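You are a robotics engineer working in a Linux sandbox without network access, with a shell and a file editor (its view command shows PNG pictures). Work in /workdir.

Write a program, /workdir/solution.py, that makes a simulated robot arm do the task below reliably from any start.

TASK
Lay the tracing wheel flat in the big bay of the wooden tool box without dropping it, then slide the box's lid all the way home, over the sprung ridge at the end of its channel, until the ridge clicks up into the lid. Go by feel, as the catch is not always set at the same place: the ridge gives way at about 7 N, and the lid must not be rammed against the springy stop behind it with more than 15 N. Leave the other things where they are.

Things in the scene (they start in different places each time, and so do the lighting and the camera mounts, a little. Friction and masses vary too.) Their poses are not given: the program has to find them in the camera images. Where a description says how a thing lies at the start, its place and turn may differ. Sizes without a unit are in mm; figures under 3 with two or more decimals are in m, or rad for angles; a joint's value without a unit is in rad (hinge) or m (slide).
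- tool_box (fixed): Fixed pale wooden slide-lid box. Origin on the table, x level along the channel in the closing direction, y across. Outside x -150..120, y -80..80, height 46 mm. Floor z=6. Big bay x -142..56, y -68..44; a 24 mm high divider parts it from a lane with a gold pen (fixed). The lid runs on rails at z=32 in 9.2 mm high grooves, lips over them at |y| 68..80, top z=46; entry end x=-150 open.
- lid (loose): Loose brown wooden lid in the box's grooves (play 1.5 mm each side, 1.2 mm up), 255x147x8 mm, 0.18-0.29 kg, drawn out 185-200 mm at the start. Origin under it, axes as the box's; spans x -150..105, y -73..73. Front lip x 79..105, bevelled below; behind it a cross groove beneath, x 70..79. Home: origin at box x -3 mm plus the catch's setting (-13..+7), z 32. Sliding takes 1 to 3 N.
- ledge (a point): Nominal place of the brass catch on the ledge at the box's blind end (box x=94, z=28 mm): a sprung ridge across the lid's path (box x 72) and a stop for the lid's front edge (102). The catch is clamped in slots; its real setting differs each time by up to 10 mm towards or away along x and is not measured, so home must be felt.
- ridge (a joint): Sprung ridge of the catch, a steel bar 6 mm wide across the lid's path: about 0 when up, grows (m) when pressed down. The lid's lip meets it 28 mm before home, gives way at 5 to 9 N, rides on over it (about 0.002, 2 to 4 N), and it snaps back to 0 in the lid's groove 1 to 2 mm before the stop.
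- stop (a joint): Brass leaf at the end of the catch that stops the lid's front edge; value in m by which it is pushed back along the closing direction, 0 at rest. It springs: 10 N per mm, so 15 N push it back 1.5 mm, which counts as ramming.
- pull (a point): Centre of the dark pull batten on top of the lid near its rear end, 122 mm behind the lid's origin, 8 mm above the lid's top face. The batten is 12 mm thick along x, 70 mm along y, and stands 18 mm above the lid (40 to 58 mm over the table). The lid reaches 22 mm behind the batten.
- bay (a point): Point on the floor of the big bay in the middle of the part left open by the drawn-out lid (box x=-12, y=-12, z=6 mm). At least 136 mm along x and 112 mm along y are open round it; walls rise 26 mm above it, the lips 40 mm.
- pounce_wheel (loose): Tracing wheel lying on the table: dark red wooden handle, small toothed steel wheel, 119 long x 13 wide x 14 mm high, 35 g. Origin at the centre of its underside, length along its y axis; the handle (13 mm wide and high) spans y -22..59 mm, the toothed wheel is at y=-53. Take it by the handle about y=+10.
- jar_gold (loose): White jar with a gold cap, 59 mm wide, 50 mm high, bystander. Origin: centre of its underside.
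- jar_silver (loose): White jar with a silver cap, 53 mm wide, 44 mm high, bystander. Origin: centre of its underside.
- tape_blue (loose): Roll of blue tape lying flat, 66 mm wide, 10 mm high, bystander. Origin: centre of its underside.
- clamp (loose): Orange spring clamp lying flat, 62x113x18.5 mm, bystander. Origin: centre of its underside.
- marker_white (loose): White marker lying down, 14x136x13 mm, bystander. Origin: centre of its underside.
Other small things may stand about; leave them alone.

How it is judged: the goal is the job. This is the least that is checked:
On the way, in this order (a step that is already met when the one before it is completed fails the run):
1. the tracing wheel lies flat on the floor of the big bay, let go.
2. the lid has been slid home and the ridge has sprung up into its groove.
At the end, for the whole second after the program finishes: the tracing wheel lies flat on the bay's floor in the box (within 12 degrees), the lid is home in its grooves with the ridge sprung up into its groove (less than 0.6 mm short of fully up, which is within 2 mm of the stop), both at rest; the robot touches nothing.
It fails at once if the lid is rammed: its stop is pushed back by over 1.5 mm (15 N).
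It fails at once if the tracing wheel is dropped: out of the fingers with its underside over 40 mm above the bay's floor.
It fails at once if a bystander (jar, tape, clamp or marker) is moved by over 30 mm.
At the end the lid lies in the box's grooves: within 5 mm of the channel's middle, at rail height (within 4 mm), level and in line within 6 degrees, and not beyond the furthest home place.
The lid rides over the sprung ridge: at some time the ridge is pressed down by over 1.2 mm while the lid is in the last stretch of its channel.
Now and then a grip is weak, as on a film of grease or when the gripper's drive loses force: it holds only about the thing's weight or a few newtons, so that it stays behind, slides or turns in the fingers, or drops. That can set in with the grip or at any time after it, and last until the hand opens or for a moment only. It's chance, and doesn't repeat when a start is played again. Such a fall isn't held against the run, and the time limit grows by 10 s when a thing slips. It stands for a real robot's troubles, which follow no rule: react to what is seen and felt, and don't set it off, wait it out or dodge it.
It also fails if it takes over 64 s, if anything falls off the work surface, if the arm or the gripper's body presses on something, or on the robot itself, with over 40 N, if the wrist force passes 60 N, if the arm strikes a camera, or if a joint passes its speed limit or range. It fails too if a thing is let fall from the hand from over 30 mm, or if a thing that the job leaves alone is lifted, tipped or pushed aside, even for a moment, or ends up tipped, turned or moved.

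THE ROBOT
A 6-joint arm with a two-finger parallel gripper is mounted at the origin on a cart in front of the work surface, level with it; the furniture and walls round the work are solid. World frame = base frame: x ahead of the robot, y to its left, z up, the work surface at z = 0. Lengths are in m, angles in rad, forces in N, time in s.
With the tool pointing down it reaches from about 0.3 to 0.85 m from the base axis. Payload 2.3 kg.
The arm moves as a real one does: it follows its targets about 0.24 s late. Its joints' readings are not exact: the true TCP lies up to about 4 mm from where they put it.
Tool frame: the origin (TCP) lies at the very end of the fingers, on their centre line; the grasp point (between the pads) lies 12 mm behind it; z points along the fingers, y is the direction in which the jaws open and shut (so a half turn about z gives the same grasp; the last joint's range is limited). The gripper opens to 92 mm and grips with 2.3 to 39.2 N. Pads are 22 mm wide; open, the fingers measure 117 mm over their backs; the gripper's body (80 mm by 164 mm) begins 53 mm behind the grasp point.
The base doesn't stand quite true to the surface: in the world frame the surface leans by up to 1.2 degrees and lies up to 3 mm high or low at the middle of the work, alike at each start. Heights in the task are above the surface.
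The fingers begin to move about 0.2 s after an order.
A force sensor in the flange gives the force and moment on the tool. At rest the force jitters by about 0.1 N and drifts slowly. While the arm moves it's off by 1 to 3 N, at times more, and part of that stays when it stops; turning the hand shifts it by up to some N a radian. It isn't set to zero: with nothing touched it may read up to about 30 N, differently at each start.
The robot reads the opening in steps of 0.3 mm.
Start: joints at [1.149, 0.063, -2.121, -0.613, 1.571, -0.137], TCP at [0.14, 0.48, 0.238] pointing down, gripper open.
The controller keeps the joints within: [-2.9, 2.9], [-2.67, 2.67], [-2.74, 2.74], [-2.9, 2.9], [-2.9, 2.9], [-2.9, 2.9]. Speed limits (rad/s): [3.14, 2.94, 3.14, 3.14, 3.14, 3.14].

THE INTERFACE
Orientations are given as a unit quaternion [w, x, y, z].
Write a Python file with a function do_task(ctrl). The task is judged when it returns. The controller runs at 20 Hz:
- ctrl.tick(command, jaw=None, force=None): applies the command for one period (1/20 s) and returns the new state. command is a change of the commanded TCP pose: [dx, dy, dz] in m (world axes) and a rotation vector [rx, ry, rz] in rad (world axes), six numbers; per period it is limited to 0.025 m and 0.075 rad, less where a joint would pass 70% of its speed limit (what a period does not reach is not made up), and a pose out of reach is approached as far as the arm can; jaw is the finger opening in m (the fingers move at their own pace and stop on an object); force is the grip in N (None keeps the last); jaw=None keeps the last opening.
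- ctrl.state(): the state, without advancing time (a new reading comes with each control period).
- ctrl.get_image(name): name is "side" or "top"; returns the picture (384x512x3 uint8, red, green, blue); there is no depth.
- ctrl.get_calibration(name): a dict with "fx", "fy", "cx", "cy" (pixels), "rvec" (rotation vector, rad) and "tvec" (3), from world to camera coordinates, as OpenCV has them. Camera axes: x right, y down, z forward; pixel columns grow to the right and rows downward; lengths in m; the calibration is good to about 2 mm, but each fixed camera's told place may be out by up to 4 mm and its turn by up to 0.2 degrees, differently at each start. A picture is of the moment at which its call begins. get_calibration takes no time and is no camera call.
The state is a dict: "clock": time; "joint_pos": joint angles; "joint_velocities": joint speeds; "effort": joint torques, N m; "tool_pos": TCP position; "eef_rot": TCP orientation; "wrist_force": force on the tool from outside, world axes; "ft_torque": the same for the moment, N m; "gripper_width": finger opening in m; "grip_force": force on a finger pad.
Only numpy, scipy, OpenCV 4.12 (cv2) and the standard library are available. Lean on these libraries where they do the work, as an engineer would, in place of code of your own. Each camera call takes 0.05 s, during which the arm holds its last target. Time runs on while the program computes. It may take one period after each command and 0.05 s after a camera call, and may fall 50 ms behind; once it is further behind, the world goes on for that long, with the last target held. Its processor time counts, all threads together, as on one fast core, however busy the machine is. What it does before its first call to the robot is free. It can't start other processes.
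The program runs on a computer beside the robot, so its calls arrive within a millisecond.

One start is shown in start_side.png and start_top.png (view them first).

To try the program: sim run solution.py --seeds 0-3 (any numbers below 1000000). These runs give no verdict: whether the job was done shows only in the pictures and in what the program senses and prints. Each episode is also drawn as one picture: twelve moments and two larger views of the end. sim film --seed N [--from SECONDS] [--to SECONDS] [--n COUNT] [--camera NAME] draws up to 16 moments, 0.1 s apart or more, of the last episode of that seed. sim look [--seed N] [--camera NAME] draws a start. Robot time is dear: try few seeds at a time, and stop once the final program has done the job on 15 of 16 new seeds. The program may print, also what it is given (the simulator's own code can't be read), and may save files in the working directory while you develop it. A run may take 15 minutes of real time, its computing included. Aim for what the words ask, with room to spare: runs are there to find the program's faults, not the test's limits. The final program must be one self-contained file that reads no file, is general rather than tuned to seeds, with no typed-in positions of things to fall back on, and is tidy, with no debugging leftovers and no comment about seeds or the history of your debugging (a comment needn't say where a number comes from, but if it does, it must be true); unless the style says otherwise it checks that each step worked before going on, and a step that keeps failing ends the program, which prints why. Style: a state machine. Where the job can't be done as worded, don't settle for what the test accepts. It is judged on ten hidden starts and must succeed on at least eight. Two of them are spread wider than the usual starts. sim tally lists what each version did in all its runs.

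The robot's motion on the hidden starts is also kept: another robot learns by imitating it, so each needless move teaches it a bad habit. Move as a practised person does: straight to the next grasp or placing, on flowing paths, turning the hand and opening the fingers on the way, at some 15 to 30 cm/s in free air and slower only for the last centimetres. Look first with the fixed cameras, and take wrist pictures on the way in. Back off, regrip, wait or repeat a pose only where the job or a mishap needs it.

View /workdir/start_side.png

View /workdir/start_top.png

```bash
cd /workdir; ls -la; sim --help; sim run --help; sim look --help; sim film --help; nproc; python3 -c "import cv2,scipy,numpy;print(cv2.__version__,scipy.__version__,numpy.__version__)"
```

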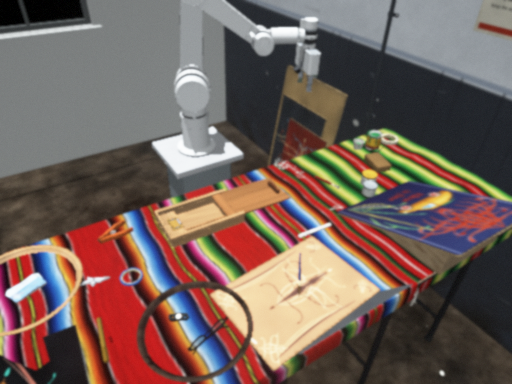

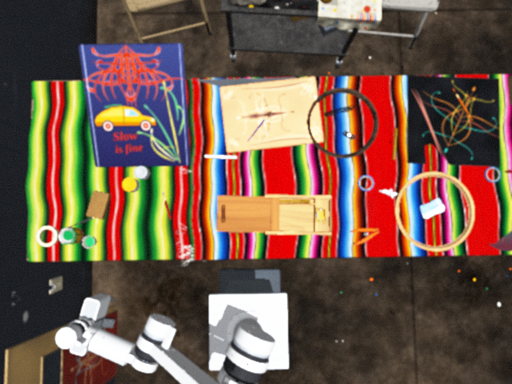

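```text
total 660
drwxr-xr-x  3 agent agent   4096 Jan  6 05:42 .
drwxr-xr-x 23 root  root    4096 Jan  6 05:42 ..
drwxr-xr-x  2 agent agent   4096 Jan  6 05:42 pics
-rw-r--r--  1 agent agent 313486 Jan  1  1970 start_side.png
-rw-r--r--  1 agent agent 347940 Jan  1  1970 start_top.png
usage: sim [-h] {run,look,film,tally} ...

positional arguments:
  {run,look,film,tally}

options:
  -h, --help            show this help message and exit
usage: sim run [-h] [--seeds SEEDS] [--film] program

positional arguments:
  program

options:
  -h, --help     show this help message and exit
  --seeds SEEDS
  --film
usage: sim look [-h] [--seed SEED] [--camera CAMERA]

options:
  -h, --help       show this help message and exit
  --seed SEED
  --camera CAMERA
usage: sim film [-h] [--seed SEED] [--from START] [--to STOP] [--n N]
                [--camera CAMERA]

options:
  -h, --help       show this help message and exit
  --seed SEED
  --from START
  --to STOP
  --n N
  --camera CAMERA
4
4.12.0 1.16.1 2.3.5
```

```bash
cd /workdir; python3 -c "
import cv2
t=cv2.imread('start_top.png');s=cv2.imread('start_side.png')
cv2.imwrite('z1.png',cv2.resize(t[130:280,130:400],None,fx=5,fy=5,interpolation=cv2.INTER_CUBIC))
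cv2.imwrite('z2.png',cv2.resize(s[130:290,100:380],None,fx=5,fy=5,interpolation=cv2.INTER_CUBIC))
"; ls pics; sim look --seed 1; sim tally
```

View /workdir/z1.png

View /workdir/z2.png

```text
picture: /workdir/pics/look_1.png
no runs yet
```

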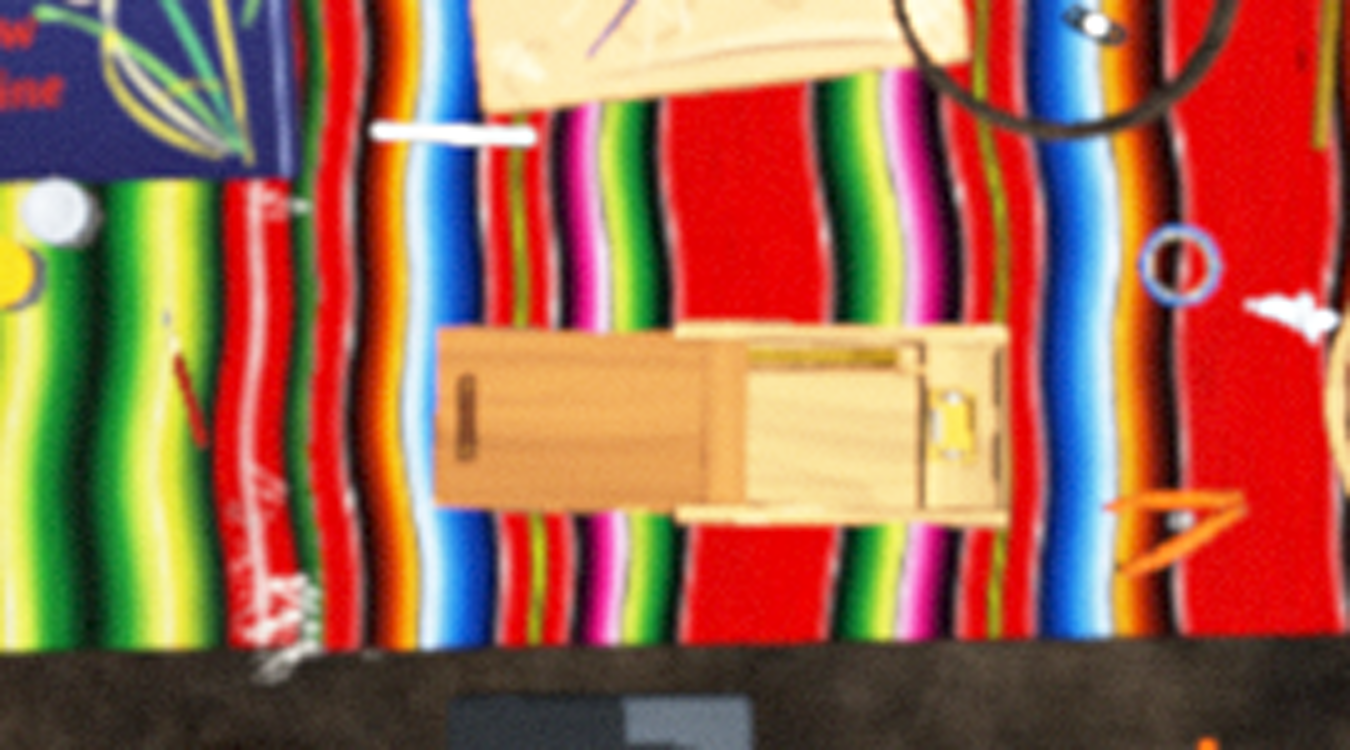

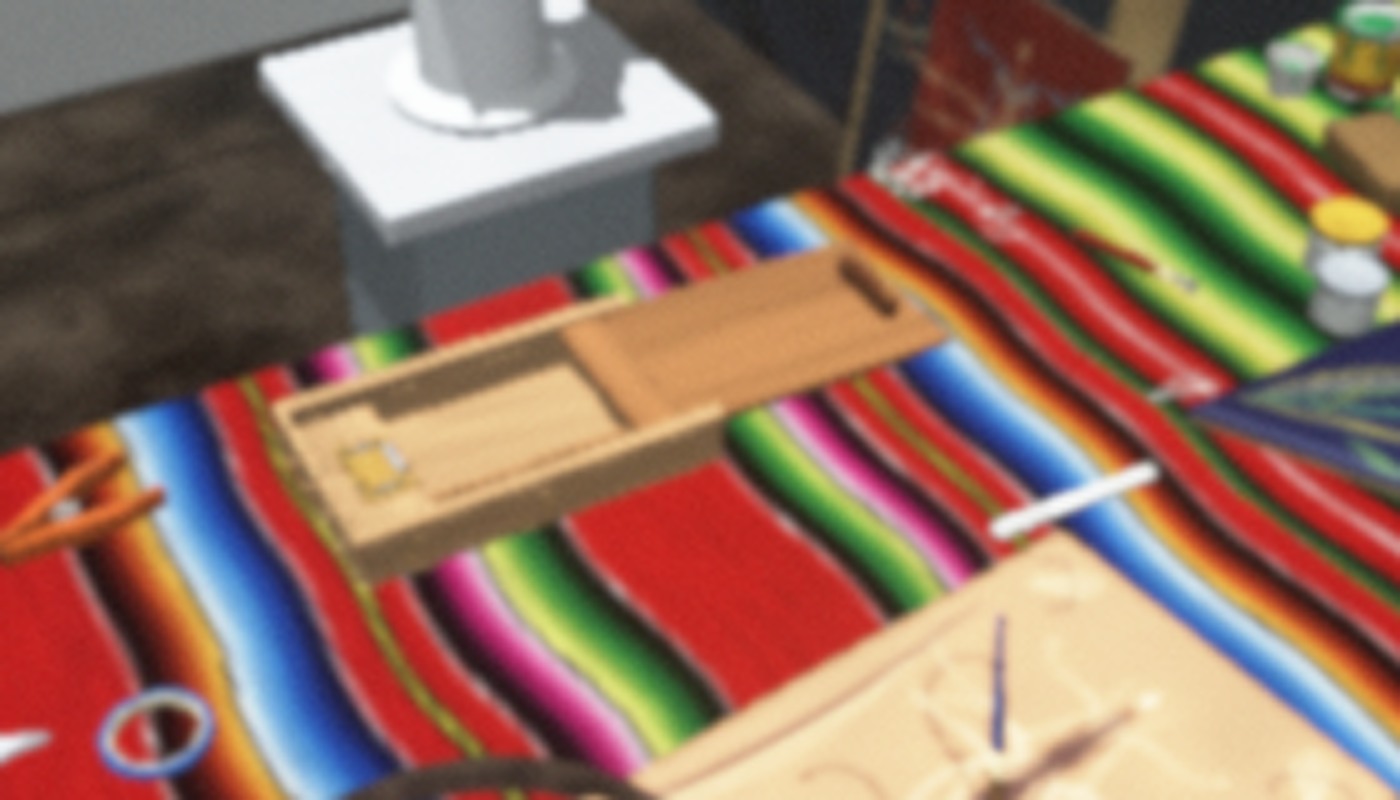

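View /workdir/pics/look_1.png

```bash
cd /workdir; time sim look --seed 2 --camera top; python3 -c "
import cv2,glob
for f in glob.glob('pics/*'):print(f,cv2.imread(f).shape)"
```

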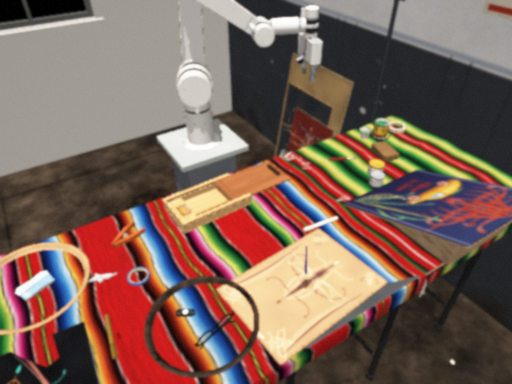

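```text
picture: /workdir/pics/look_2.png
pics/look_1.png (384, 512, 3)
pics/look_2.png (384, 512, 3)

real	0m2.911s
user	0m0.033s
sys	0m0.004s
```

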